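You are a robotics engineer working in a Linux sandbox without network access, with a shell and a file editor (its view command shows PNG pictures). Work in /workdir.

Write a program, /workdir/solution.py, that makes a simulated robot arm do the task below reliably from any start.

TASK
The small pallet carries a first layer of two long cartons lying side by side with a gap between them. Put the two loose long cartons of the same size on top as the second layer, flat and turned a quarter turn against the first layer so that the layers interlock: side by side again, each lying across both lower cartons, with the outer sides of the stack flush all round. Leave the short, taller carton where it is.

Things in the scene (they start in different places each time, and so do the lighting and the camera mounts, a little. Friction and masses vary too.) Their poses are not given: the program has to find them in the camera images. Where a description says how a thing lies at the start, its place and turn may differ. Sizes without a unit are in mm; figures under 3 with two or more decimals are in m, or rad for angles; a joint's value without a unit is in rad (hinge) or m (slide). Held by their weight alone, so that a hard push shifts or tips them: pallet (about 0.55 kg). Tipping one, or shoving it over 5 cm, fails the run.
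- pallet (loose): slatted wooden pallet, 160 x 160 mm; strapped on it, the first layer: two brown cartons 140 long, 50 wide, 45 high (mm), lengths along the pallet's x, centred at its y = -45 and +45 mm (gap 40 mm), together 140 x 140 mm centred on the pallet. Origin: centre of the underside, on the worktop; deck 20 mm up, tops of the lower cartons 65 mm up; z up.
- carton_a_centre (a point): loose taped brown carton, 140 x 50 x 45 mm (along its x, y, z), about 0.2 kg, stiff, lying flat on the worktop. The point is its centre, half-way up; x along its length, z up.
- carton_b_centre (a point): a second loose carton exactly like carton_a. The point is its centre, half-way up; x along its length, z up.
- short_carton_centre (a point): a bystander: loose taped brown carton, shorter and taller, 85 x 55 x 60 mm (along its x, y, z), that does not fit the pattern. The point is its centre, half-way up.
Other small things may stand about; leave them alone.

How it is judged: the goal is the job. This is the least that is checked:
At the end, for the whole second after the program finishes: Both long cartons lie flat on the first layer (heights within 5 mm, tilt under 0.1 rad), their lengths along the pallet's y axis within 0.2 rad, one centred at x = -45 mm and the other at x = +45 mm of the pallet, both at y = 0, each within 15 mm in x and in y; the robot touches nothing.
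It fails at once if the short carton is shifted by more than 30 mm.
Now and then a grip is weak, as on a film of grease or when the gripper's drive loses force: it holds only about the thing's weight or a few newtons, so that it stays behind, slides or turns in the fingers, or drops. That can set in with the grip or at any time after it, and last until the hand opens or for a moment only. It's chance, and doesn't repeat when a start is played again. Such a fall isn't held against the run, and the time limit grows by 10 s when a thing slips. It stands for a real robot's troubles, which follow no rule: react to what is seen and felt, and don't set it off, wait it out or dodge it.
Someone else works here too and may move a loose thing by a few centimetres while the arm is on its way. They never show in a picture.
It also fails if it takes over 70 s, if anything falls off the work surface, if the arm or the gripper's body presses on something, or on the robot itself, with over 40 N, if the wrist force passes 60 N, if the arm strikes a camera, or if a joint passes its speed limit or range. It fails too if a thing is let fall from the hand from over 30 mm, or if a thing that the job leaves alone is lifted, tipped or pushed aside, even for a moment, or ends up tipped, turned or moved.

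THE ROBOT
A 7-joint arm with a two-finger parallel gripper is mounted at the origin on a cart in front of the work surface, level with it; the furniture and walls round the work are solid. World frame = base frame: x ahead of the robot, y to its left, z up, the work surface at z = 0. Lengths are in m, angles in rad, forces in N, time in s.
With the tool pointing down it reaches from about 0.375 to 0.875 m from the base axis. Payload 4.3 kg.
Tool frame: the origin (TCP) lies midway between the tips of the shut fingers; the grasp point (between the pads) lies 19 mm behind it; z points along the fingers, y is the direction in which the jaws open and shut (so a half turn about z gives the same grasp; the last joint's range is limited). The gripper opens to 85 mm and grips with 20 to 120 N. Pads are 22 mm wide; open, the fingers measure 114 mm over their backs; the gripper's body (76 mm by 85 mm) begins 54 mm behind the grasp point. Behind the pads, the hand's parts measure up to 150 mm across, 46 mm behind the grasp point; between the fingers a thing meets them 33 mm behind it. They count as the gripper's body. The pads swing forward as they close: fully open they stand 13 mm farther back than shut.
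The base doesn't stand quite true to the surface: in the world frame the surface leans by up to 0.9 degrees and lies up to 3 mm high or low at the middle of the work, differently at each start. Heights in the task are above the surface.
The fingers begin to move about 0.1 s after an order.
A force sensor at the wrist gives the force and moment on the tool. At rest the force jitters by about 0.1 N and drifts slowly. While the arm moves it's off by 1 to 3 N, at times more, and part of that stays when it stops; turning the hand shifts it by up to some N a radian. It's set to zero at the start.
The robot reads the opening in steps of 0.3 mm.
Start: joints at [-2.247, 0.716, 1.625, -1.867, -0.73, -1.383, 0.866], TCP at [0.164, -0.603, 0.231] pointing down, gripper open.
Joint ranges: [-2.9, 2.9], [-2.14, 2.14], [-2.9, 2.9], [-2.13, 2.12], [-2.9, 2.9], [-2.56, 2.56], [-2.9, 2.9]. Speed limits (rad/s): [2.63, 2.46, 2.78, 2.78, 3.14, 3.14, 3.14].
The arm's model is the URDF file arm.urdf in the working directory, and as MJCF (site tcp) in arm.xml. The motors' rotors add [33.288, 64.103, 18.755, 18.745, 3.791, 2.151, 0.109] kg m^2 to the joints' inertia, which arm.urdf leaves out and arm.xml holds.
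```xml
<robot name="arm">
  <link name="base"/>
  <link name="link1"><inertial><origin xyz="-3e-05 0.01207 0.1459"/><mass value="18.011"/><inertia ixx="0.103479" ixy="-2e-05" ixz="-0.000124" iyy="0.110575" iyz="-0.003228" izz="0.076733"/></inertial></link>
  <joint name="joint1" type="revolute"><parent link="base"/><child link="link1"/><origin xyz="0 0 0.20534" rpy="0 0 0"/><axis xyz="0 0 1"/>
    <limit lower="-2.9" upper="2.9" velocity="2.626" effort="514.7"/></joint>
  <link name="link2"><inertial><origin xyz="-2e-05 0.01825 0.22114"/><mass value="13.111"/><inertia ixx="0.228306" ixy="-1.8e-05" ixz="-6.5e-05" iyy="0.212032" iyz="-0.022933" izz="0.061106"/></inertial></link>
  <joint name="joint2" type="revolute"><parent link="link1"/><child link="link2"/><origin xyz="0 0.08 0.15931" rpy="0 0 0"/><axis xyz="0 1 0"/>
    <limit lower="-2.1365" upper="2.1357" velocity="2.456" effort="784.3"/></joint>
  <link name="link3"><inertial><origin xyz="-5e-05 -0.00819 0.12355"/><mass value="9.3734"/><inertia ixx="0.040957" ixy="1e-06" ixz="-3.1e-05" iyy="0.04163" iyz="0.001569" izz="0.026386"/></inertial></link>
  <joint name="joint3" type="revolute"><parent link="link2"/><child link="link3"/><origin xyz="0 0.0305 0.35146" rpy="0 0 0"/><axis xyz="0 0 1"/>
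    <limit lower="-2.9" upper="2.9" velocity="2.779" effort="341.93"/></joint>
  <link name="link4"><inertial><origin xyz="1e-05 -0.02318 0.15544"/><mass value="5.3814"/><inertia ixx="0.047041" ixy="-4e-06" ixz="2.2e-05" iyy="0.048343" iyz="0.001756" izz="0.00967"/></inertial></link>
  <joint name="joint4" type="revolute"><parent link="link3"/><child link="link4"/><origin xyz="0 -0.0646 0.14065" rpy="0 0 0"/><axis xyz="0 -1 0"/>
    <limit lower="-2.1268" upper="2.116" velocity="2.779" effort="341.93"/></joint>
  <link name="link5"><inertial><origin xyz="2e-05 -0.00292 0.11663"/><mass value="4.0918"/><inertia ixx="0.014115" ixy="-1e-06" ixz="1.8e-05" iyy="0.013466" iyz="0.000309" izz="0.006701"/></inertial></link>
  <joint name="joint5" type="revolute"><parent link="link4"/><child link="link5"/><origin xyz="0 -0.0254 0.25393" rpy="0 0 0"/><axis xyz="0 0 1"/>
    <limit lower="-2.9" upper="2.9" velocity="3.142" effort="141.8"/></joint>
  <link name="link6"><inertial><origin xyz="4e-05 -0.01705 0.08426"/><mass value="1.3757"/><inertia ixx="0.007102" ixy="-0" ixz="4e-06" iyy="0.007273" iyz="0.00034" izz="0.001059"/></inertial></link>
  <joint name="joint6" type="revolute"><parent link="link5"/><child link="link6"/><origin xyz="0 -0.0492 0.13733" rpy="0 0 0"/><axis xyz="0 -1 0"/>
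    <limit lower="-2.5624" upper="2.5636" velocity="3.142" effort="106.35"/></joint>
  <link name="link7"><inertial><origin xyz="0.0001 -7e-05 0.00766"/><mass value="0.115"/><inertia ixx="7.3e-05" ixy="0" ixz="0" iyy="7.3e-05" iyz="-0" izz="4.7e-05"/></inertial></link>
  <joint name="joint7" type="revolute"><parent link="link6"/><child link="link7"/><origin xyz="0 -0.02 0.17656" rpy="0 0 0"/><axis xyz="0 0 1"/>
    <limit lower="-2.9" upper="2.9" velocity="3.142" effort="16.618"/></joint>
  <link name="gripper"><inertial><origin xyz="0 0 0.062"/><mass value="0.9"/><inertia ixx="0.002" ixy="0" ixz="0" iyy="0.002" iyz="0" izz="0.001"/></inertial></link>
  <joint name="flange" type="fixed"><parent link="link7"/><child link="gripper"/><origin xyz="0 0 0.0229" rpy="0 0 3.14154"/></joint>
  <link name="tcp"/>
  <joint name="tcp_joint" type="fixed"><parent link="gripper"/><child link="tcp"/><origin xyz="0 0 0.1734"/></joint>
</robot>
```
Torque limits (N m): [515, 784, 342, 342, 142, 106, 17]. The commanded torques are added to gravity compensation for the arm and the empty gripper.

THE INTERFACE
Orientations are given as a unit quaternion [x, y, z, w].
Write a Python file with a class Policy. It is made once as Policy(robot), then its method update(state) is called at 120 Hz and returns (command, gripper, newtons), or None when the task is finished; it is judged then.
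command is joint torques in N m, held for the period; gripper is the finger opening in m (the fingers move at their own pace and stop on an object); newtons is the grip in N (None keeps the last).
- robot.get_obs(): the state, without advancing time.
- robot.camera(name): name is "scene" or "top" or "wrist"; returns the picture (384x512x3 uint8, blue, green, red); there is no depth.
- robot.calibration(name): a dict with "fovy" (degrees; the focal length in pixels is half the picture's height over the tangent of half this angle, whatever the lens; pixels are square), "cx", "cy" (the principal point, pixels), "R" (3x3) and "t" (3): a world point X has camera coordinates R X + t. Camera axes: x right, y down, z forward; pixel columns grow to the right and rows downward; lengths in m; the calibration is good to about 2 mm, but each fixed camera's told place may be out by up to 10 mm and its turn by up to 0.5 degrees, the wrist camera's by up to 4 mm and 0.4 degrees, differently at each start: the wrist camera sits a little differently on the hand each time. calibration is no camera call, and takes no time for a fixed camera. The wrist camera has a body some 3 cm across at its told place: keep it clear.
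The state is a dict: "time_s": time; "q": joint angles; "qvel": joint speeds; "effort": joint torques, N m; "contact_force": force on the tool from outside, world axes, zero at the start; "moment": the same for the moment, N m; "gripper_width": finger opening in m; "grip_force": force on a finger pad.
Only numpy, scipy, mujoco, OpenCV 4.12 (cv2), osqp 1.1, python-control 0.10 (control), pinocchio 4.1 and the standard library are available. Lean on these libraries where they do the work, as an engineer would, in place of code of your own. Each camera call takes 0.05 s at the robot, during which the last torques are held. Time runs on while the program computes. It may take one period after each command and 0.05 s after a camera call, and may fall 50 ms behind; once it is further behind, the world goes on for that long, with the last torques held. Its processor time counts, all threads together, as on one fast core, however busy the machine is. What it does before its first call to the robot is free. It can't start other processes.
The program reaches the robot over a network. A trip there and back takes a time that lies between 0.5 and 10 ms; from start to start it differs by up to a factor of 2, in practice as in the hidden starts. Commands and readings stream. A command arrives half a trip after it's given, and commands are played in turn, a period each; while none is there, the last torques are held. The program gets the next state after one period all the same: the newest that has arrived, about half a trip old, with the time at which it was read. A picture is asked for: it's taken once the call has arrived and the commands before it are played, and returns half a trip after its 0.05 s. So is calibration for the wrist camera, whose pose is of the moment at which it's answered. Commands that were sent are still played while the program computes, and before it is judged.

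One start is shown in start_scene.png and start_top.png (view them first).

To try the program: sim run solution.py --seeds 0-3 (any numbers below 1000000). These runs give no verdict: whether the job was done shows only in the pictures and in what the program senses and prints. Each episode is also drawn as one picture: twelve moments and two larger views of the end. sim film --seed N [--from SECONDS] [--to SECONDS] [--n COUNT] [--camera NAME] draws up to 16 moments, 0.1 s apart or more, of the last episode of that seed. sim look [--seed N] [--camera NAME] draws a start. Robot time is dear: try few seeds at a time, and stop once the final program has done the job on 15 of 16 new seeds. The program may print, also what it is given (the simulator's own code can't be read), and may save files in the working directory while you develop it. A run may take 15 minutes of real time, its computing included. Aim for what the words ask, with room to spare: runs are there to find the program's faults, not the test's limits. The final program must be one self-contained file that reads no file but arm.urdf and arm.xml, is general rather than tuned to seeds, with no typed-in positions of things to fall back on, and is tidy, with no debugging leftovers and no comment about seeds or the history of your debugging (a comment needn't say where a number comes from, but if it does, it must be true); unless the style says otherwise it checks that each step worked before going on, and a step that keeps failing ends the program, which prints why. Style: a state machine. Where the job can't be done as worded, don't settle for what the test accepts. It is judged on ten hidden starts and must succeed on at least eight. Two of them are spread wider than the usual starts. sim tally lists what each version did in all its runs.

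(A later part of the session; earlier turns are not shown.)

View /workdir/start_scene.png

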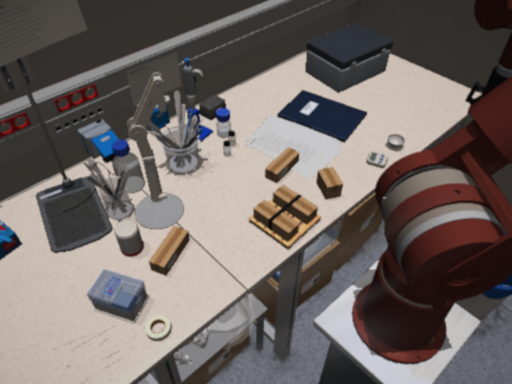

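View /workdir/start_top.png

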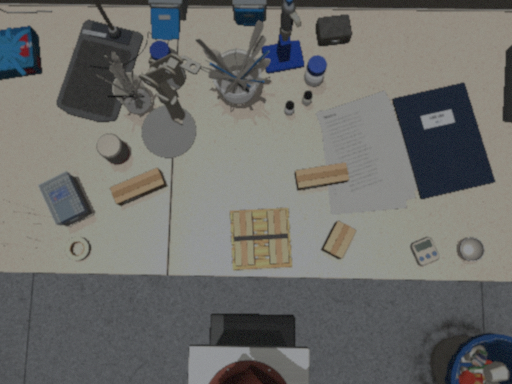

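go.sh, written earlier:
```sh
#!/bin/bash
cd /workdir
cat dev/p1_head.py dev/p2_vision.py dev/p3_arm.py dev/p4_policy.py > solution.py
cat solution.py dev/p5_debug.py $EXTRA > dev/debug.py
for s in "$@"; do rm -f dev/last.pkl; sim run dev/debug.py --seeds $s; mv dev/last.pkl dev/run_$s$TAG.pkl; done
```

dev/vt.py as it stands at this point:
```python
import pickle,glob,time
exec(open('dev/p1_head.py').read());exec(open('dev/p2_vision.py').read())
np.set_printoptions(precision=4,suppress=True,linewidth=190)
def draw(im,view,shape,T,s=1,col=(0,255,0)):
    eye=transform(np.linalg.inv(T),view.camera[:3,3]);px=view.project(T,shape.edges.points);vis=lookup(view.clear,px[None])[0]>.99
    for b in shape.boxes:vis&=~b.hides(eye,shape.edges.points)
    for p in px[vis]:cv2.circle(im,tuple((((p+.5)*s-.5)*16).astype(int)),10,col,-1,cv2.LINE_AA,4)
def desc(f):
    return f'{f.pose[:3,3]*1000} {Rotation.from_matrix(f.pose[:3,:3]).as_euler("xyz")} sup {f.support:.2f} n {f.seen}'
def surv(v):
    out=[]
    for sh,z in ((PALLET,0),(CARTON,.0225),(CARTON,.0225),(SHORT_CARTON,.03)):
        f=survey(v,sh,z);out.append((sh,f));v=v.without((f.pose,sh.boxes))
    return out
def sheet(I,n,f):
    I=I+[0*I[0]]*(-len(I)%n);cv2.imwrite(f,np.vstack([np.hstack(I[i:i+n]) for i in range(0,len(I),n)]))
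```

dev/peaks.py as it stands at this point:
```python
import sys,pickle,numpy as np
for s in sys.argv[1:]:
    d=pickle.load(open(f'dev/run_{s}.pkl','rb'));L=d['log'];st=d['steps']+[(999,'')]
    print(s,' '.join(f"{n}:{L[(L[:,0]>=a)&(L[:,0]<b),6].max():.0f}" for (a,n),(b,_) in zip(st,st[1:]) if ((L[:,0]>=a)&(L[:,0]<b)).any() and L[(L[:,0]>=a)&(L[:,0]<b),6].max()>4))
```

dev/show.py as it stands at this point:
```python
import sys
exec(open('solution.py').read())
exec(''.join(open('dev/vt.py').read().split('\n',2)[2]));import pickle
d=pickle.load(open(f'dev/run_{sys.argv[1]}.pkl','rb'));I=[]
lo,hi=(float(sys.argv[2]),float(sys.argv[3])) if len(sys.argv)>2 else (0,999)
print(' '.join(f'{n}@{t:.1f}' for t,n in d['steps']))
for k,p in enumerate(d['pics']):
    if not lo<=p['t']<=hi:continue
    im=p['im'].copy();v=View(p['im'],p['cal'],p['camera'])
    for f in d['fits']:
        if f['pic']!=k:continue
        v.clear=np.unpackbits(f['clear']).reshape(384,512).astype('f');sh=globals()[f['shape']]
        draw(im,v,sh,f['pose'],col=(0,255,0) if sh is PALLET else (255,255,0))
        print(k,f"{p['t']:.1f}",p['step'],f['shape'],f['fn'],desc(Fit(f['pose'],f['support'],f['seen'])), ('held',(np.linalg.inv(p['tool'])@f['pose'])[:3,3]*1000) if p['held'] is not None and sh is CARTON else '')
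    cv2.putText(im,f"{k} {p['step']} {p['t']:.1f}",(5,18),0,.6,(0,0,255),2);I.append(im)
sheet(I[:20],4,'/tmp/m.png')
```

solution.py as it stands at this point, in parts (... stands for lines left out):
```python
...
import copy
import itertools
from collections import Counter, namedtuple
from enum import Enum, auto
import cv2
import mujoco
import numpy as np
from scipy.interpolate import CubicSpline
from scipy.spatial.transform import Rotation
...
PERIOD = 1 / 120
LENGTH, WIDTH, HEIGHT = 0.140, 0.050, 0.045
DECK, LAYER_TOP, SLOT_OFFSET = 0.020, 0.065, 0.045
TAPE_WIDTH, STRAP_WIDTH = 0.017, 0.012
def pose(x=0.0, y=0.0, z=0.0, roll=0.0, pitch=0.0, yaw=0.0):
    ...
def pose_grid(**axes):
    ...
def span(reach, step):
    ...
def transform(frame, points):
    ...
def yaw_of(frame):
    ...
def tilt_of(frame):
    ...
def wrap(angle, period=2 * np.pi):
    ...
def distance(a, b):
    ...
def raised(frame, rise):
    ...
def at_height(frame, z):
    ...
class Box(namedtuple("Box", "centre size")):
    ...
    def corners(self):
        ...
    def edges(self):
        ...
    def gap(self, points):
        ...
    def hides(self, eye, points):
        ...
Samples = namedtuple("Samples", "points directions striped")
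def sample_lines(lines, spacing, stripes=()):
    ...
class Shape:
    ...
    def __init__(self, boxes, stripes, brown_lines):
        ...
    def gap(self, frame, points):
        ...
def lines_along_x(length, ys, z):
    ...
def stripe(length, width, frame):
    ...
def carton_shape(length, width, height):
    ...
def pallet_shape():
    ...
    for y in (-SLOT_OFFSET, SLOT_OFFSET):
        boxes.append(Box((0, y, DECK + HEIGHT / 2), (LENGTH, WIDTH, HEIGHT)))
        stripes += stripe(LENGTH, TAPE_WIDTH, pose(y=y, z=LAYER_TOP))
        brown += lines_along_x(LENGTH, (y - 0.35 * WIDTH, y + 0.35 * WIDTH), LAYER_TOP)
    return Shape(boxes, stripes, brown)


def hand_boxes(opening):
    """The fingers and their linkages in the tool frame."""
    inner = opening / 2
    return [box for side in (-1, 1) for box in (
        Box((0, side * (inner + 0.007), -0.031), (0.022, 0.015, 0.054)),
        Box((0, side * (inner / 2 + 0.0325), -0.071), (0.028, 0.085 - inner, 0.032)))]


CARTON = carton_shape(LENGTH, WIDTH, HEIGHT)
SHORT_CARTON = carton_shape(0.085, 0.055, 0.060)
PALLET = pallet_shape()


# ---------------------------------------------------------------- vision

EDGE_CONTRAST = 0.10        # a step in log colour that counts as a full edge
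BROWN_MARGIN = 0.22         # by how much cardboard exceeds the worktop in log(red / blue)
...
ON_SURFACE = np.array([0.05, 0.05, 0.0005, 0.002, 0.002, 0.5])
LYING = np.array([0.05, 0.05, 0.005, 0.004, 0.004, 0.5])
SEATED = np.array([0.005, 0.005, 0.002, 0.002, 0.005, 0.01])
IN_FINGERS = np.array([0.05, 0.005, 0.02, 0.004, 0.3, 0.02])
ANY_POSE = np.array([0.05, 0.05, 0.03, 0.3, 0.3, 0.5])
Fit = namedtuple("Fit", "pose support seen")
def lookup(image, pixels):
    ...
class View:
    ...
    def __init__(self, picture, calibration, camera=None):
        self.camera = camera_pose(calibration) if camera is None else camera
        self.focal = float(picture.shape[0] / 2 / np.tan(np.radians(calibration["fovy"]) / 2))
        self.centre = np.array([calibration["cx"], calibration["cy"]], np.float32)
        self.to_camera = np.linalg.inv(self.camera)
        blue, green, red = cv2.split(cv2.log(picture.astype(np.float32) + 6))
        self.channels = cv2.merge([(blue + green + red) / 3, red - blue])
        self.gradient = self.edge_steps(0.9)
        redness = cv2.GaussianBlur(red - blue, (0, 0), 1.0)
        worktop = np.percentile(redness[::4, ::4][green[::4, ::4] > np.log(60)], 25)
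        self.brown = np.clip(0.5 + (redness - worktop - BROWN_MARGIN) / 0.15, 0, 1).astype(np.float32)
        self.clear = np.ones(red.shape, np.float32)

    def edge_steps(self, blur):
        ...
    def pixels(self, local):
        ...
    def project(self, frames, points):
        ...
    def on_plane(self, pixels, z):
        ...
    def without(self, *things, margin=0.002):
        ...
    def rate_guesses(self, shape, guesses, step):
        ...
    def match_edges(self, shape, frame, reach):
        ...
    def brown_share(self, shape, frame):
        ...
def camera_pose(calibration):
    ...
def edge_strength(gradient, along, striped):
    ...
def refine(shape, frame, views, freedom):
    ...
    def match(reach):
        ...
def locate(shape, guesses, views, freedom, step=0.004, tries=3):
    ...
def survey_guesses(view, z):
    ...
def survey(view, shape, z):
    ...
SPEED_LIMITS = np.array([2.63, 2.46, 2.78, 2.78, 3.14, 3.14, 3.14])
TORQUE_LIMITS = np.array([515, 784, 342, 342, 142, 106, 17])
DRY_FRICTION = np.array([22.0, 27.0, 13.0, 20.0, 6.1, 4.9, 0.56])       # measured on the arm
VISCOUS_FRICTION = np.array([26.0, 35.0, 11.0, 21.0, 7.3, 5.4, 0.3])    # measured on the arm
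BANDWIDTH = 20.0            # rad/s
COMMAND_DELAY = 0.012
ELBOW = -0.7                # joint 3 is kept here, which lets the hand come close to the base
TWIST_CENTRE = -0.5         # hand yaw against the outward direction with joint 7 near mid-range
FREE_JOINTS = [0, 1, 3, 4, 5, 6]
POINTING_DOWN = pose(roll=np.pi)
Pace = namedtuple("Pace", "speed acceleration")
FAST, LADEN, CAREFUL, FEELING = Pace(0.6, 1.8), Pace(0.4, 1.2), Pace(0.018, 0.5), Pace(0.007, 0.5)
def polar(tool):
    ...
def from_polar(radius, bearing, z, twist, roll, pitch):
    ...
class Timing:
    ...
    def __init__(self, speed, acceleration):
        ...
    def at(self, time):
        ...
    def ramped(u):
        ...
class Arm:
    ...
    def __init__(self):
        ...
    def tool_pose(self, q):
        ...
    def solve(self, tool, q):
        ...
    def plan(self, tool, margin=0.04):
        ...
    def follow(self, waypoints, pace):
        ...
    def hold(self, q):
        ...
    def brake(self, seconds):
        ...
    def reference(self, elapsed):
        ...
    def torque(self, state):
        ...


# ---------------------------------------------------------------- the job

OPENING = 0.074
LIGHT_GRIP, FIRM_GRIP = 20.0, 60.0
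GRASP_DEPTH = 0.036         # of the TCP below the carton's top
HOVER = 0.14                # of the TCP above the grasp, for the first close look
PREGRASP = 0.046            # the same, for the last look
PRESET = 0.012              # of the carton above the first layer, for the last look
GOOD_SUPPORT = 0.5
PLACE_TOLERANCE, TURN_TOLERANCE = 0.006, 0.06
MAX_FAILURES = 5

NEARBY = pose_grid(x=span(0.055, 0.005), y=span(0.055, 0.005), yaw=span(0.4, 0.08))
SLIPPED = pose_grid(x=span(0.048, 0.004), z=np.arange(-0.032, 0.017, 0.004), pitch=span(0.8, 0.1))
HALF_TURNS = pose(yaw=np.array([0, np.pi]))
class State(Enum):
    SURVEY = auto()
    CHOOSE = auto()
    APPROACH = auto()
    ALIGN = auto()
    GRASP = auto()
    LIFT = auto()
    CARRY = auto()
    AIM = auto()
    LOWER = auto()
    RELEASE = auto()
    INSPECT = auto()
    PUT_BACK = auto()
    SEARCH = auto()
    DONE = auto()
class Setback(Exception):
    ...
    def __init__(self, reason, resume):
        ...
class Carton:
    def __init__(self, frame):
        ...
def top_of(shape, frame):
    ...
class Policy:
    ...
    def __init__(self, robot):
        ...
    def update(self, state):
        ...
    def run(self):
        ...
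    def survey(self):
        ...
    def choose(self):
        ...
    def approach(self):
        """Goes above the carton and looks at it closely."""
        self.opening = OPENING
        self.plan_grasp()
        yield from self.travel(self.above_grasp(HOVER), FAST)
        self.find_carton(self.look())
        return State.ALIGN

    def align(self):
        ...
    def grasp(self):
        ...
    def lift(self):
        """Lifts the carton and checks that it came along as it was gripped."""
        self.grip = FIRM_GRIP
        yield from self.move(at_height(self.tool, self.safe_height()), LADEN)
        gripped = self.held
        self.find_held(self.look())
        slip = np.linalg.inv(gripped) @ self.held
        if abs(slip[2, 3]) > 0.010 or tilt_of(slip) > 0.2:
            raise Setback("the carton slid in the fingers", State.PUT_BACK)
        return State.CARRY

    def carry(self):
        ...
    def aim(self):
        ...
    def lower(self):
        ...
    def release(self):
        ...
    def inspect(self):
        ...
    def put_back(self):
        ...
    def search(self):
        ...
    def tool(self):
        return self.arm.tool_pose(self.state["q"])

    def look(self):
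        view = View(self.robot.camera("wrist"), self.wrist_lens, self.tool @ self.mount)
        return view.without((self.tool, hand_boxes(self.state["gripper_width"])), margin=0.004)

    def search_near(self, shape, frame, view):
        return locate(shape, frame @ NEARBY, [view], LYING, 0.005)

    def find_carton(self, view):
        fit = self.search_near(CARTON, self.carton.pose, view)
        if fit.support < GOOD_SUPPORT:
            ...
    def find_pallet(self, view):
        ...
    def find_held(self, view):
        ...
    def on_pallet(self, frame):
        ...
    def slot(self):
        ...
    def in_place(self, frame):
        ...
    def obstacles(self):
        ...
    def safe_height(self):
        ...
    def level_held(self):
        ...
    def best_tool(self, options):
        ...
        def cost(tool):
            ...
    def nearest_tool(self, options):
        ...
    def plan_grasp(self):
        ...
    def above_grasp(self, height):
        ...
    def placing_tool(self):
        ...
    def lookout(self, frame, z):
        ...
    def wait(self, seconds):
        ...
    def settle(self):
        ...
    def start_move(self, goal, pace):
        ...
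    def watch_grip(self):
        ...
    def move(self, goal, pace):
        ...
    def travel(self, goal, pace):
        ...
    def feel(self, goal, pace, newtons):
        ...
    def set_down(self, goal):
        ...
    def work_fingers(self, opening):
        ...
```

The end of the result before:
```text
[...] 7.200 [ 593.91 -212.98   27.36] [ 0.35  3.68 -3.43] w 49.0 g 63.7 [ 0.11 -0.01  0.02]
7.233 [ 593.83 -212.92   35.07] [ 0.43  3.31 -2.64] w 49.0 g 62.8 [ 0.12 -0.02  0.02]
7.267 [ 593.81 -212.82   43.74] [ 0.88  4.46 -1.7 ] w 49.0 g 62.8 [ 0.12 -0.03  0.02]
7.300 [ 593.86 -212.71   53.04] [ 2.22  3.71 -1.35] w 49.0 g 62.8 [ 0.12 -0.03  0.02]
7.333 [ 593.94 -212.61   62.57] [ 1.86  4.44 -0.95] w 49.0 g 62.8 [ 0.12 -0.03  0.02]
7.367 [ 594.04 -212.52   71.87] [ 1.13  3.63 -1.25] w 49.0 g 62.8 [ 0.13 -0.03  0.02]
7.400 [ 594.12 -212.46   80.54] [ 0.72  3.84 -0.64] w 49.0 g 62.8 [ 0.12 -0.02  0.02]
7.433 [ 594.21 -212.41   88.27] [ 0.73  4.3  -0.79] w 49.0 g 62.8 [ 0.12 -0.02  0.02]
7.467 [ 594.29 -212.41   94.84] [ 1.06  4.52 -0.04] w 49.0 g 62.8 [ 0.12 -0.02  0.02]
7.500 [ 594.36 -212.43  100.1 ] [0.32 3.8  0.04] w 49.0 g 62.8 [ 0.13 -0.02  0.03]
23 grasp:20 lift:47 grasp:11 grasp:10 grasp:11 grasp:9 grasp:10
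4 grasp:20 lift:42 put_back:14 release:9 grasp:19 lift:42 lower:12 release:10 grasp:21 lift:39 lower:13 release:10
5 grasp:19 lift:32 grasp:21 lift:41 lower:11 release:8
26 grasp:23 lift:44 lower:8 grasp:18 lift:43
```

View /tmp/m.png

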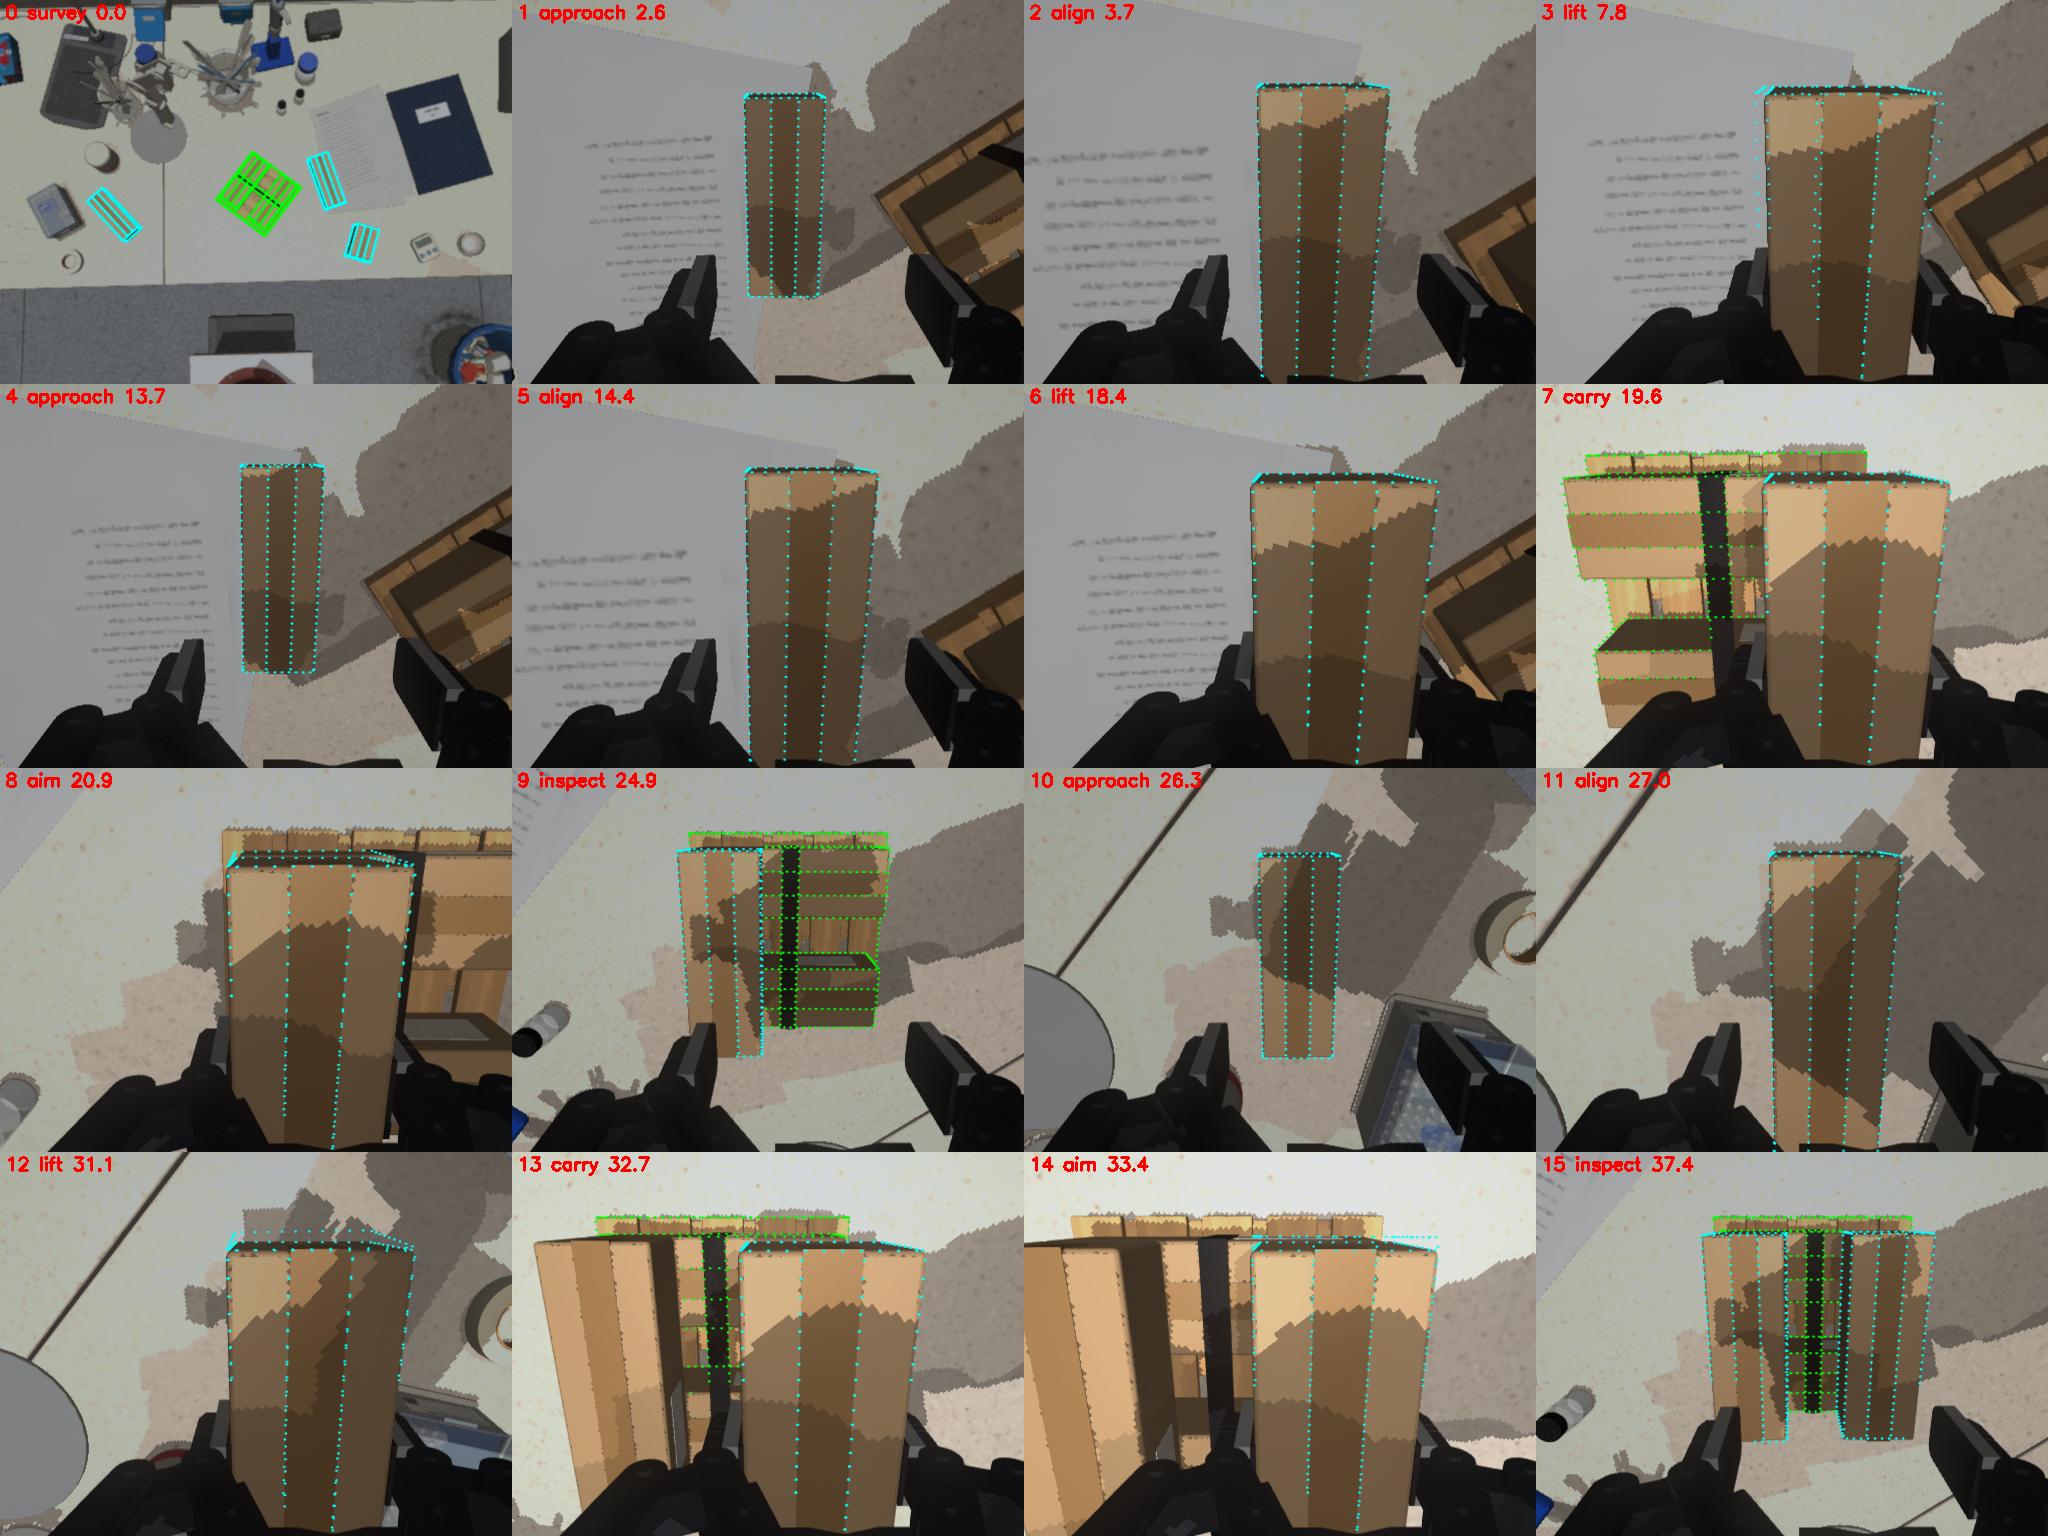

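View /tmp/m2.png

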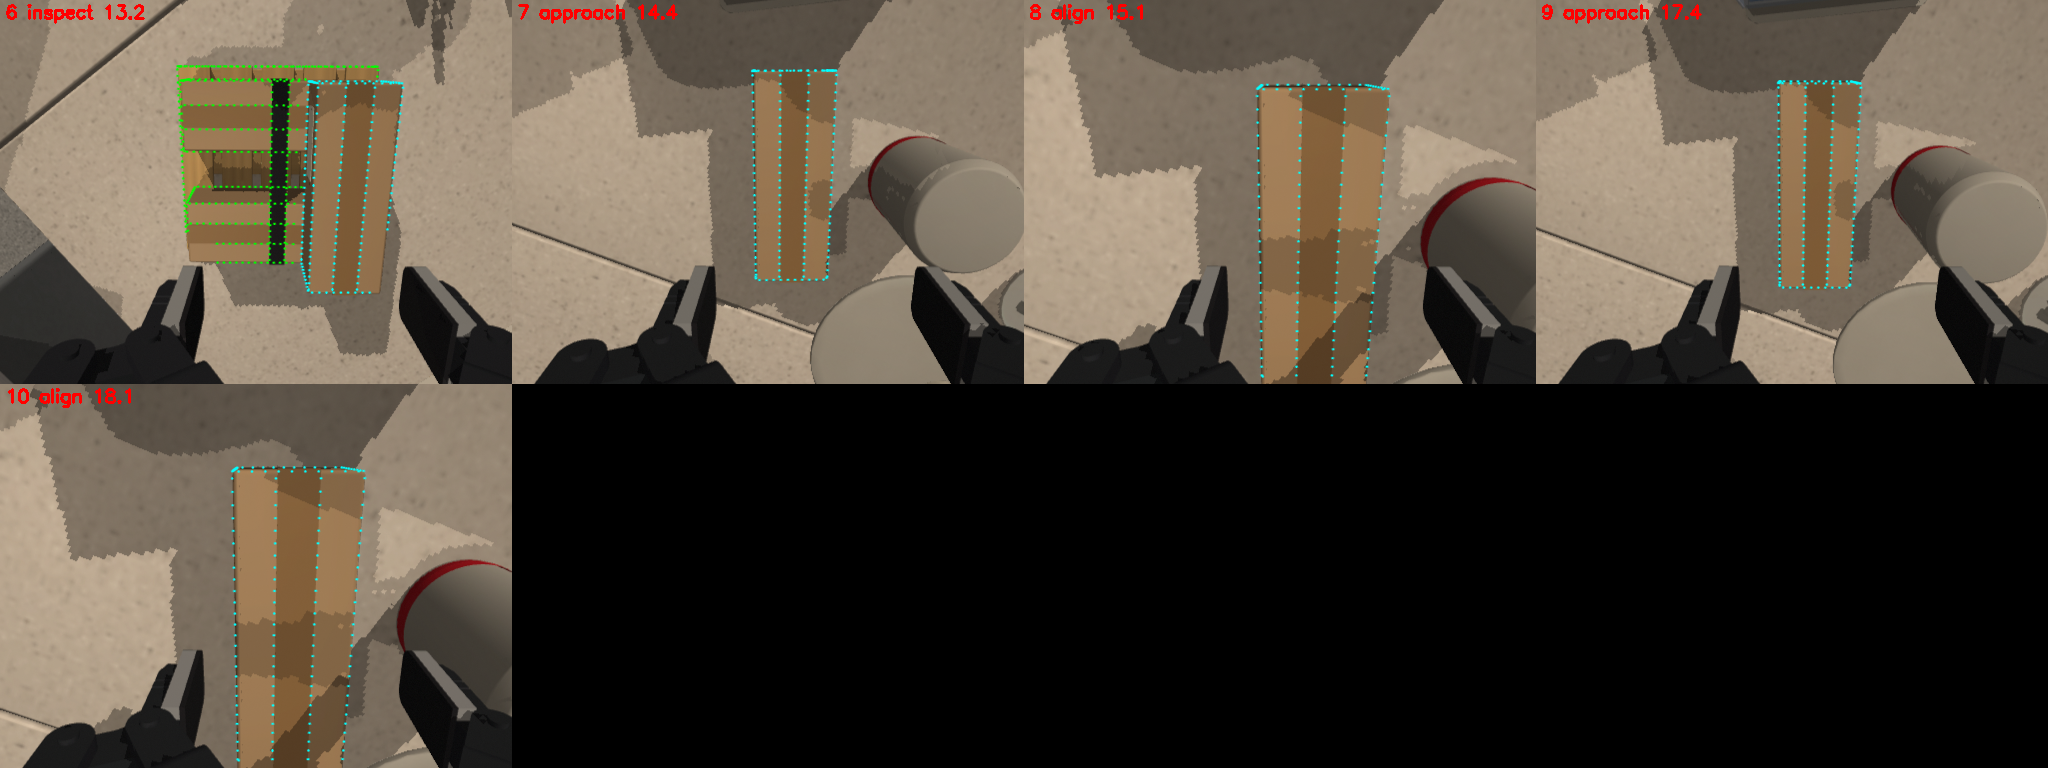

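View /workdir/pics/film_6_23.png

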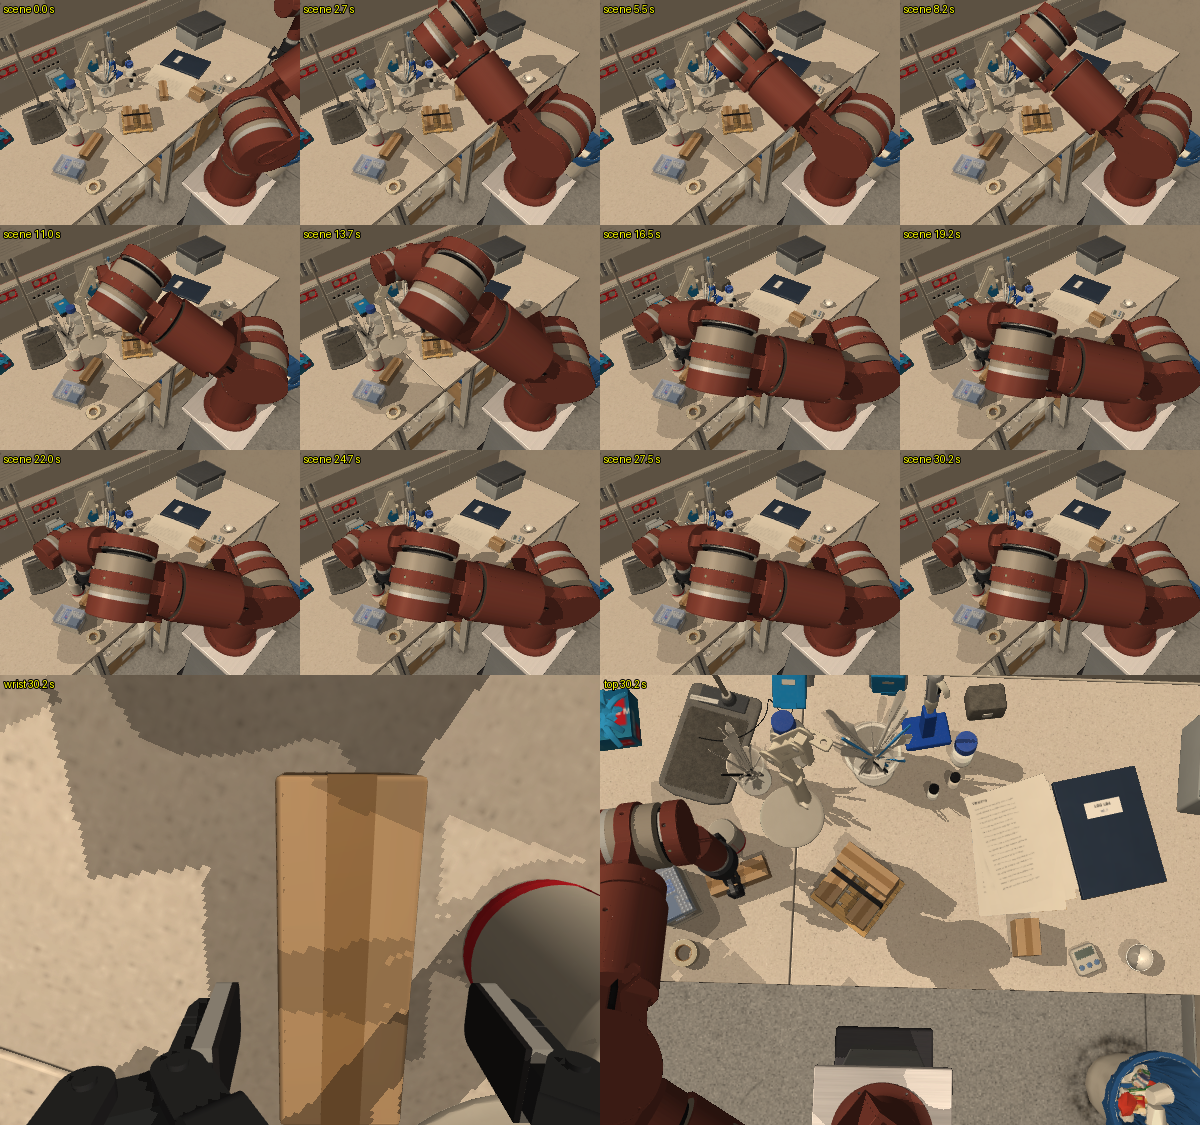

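```bash
cd /workdir; python - <<'E'
s=open('dev/p1_head.py').read()
a=s.index("def hand_boxes");b=s.index("CARTON = carton_shape")
s=s[:a]+'''def hand_boxes(opening):
    """The fingers and their linkages in the tool frame."""
    return [box for side in (-1, 1) for box in (
        Box((0, side * (opening / 2 + 0.007), -0.029), (0.022, 0.015, 0.050)),
        Box((0, side * (opening / 2 + 0.011), -0.069), (0.028, 0.042, 0.034)))]


'''+s[b:]
open('dev/p1_head.py','w').write(s)
s=open('dev/p2_vision.py').read()
s=s.replace('''        self.channels = cv2''','''        self.grey = cv2.cvtColor(picture, cv2.COLOR_BGR2GRAY)
        self.channels = cv2''')
s+='''def stereo_points(left, right):
    """World points on the edges in two views, the second taken a step along the camera's x axis."""
    pad, nearest = 112, 96
    matcher = cv2.StereoSGBM_create(minDisparity=16, numDisparities=nearest - 16, blockSize=5, P1=200, P2=1600,
                                    disp12MaxDiff=1, uniquenessRatio=15, speckleWindowSize=150, speckleRange=1)
    padded = [cv2.copyMakeBorder(view.grey, 0, 0, pad, 0, cv2.BORDER_REPLICATE) for view in (left, right)]
    disparity = matcher.compute(*padded)[:, pad:] / 16
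    edges = np.abs(left.gradient[..., 0]) > EDGE_CONTRAST / 2
    rows, columns = np.nonzero(edges & (disparity > 16) & (left.clear > 0))
    shifts = disparity[rows, columns]
    both = (columns > shifts + 2) & (right.clear[rows, np.maximum(columns - shifts, 0).astype(int)] > 0)
    baseline = (left.to_camera @ right.camera)[0, 3]
    rays = np.c_[np.c_[columns, rows] - left.centre, np.full(len(rows), left.focal)]
    return transform(left.camera, rays * baseline / shifts[:, None])[both]


'''
open('dev/p2_vision.py','w').write(s)
s=open('dev/p4_policy.py').read()
s=s.replace('''        yield from self.travel(self.above_grasp(HOVER), FAST)
        self.find_carton(self.look())
''','''        views = yield from self.look_twice(self.above_grasp(HOVER))
        self.find_carton(views[1])
''').replace("HOVER = 0.14 ","HOVER = 0.18 ")
s=s.replace('''    def search_near''','''    def look_twice(self, tool):
        """A stereo pair from about the given tool pose, with the camera over the tool's axis."""
        views = []
        for step in (-0.015, 0.015):
            yield from self.travel(tool @ pose(x=-0.02, y=step - self.mount[1, 3]), FAST)
            views.append(self.look())
        return views

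    def search_near''')
s=s.replace('''        self.grip = FIRM_GRIP
''','''        yield from self.move(raised(self.tool, 0.004), LADEN)
        self.grip = FIRM_GRIP
''')
open('dev/p4_policy.py','w').write(s)
E
cat > dev/x_look.py <<'E'
def _only_look(self):
    for c in (0,1):
        yield from _Base.approach(self)
        self.carton,self.other=self.other,self.carton
    return State.DONE
Policy.approach=_only_look
E
EXTRA=dev/x_look.py TAG=s dev/go.sh 23 22 45
cat > dev/t2.py <<'E'
import sys,time
exec(open('solution.py').read())
exec(''.join(open('dev/vt.py').read().split('\n',2)[2]));import pickle
I=[]
for s in sys.argv[1:]:
    d=pickle.load(open(f'dev/run_{s}.pkl','rb'));P=[p for p in d['pics'] if p['step']=='approach']
    for a,b in zip(P[::2],P[1::2]):
        V=[View(p['im'],p['cal'],p['camera']).without((p['tool'],hand_boxes(p['w'])),margin=.004) for p in (a,b)]
        t=time.time();X=stereo_points(*V);print(len(X),time.time()-t,np.percentile(X[:,2],[5,25,50,75,95]))
        X=X[X[:,2]>.015];col=cv2.applyColorMap(np.clip(X[:,2]/.12*255,0,255).astype('uint8')[:,None],cv2.COLORMAP_JET)[:,0]
        im=a['im'].copy();px=V[0].project(np.eye(4),X).round().astype(int).clip(0,[511,383]);im[px[:,1],px[:,0]]=col
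        o=np.zeros_like(im);L=transform(np.linalg.inv(a['carton']),X);px=(np.c_[-L[:,1],-L[:,0]]*1500+[256,192]).astype(int).clip(0,[511,383]);o[px[:,1],px[:,0]]=col
        cv2.rectangle(o,(256-104,192-21),(256+104,192+21),(255,255,255))
        I+=[im,o]
sheet(I,4,'/tmp/m.png')
E
python dev/t2.py 23s 22s 45s
```

View /tmp/m.png

```text
seed 23: ran (6.63 s, 0.39 s of it while the program computed)
  peaks (forces smoothed over 0.04 s; joint_speed as a share of its limit): {'wrist_N': 1.64, 'joint_speed': 0.65}; upsets: ['carton_a was moved 27 mm at 1.8 s']
  printed:
    5.3 s: the second layer is complete
    final [-213.101  157.82    23.808] 1.484
    final [ 146.749 -243.84    23.704] 1.018
seed 23 drawn, picture: /workdir/pics/film_10_23.png
1 run
seed 22: ran (6.81 s, 0.66 s of it while the program computed)
  peaks (forces smoothed over 0.04 s; joint_speed as a share of its limit): {'wrist_N': 1.89, 'joint_speed': 0.65}
  printed:
    5.5 s: the second layer is complete
    final [-150.661 -254.971   21.23 ] -0.602
    final [ -8.8   326.244  19.252] -1.147
seed 22 drawn, picture: /workdir/pics/film_11_22.png
1 run
seed 45: ran (6.73 s, 0.4 s of it while the program computed)
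  peaks (forces smoothed over 0.04 s; joint_speed as a share of its limit): {'wrist_N': 1.87, 'joint_speed': 0.65}
  printed:
    5.4 s: the second layer is complete
    final [-256.56  -365.561   21.544] 1.259
    final [ 64.117 325.98   22.365] 1.383
seed 45 drawn, picture: /workdir/pics/film_12_45.png
1 run
18920 0.10106039047241211 [0.0088 0.0133 0.0169 0.0205 0.0553]
14756 0.06551313400268555 [-0.0003  0.0066  0.0156  0.0495  0.0949]
15875 0.09446239471435547 [0.0029 0.0079 0.0117 0.0449 0.0601]
17110 0.09344220161437988 [-0.0095 -0.003   0.0052  0.0405  0.0471]
9475 0.08729290962219238 [0.0044 0.0075 0.013  0.047  0.0515]
23577 0.08429241180419922 [0.004  0.0072 0.0162 0.05   0.0578]
```

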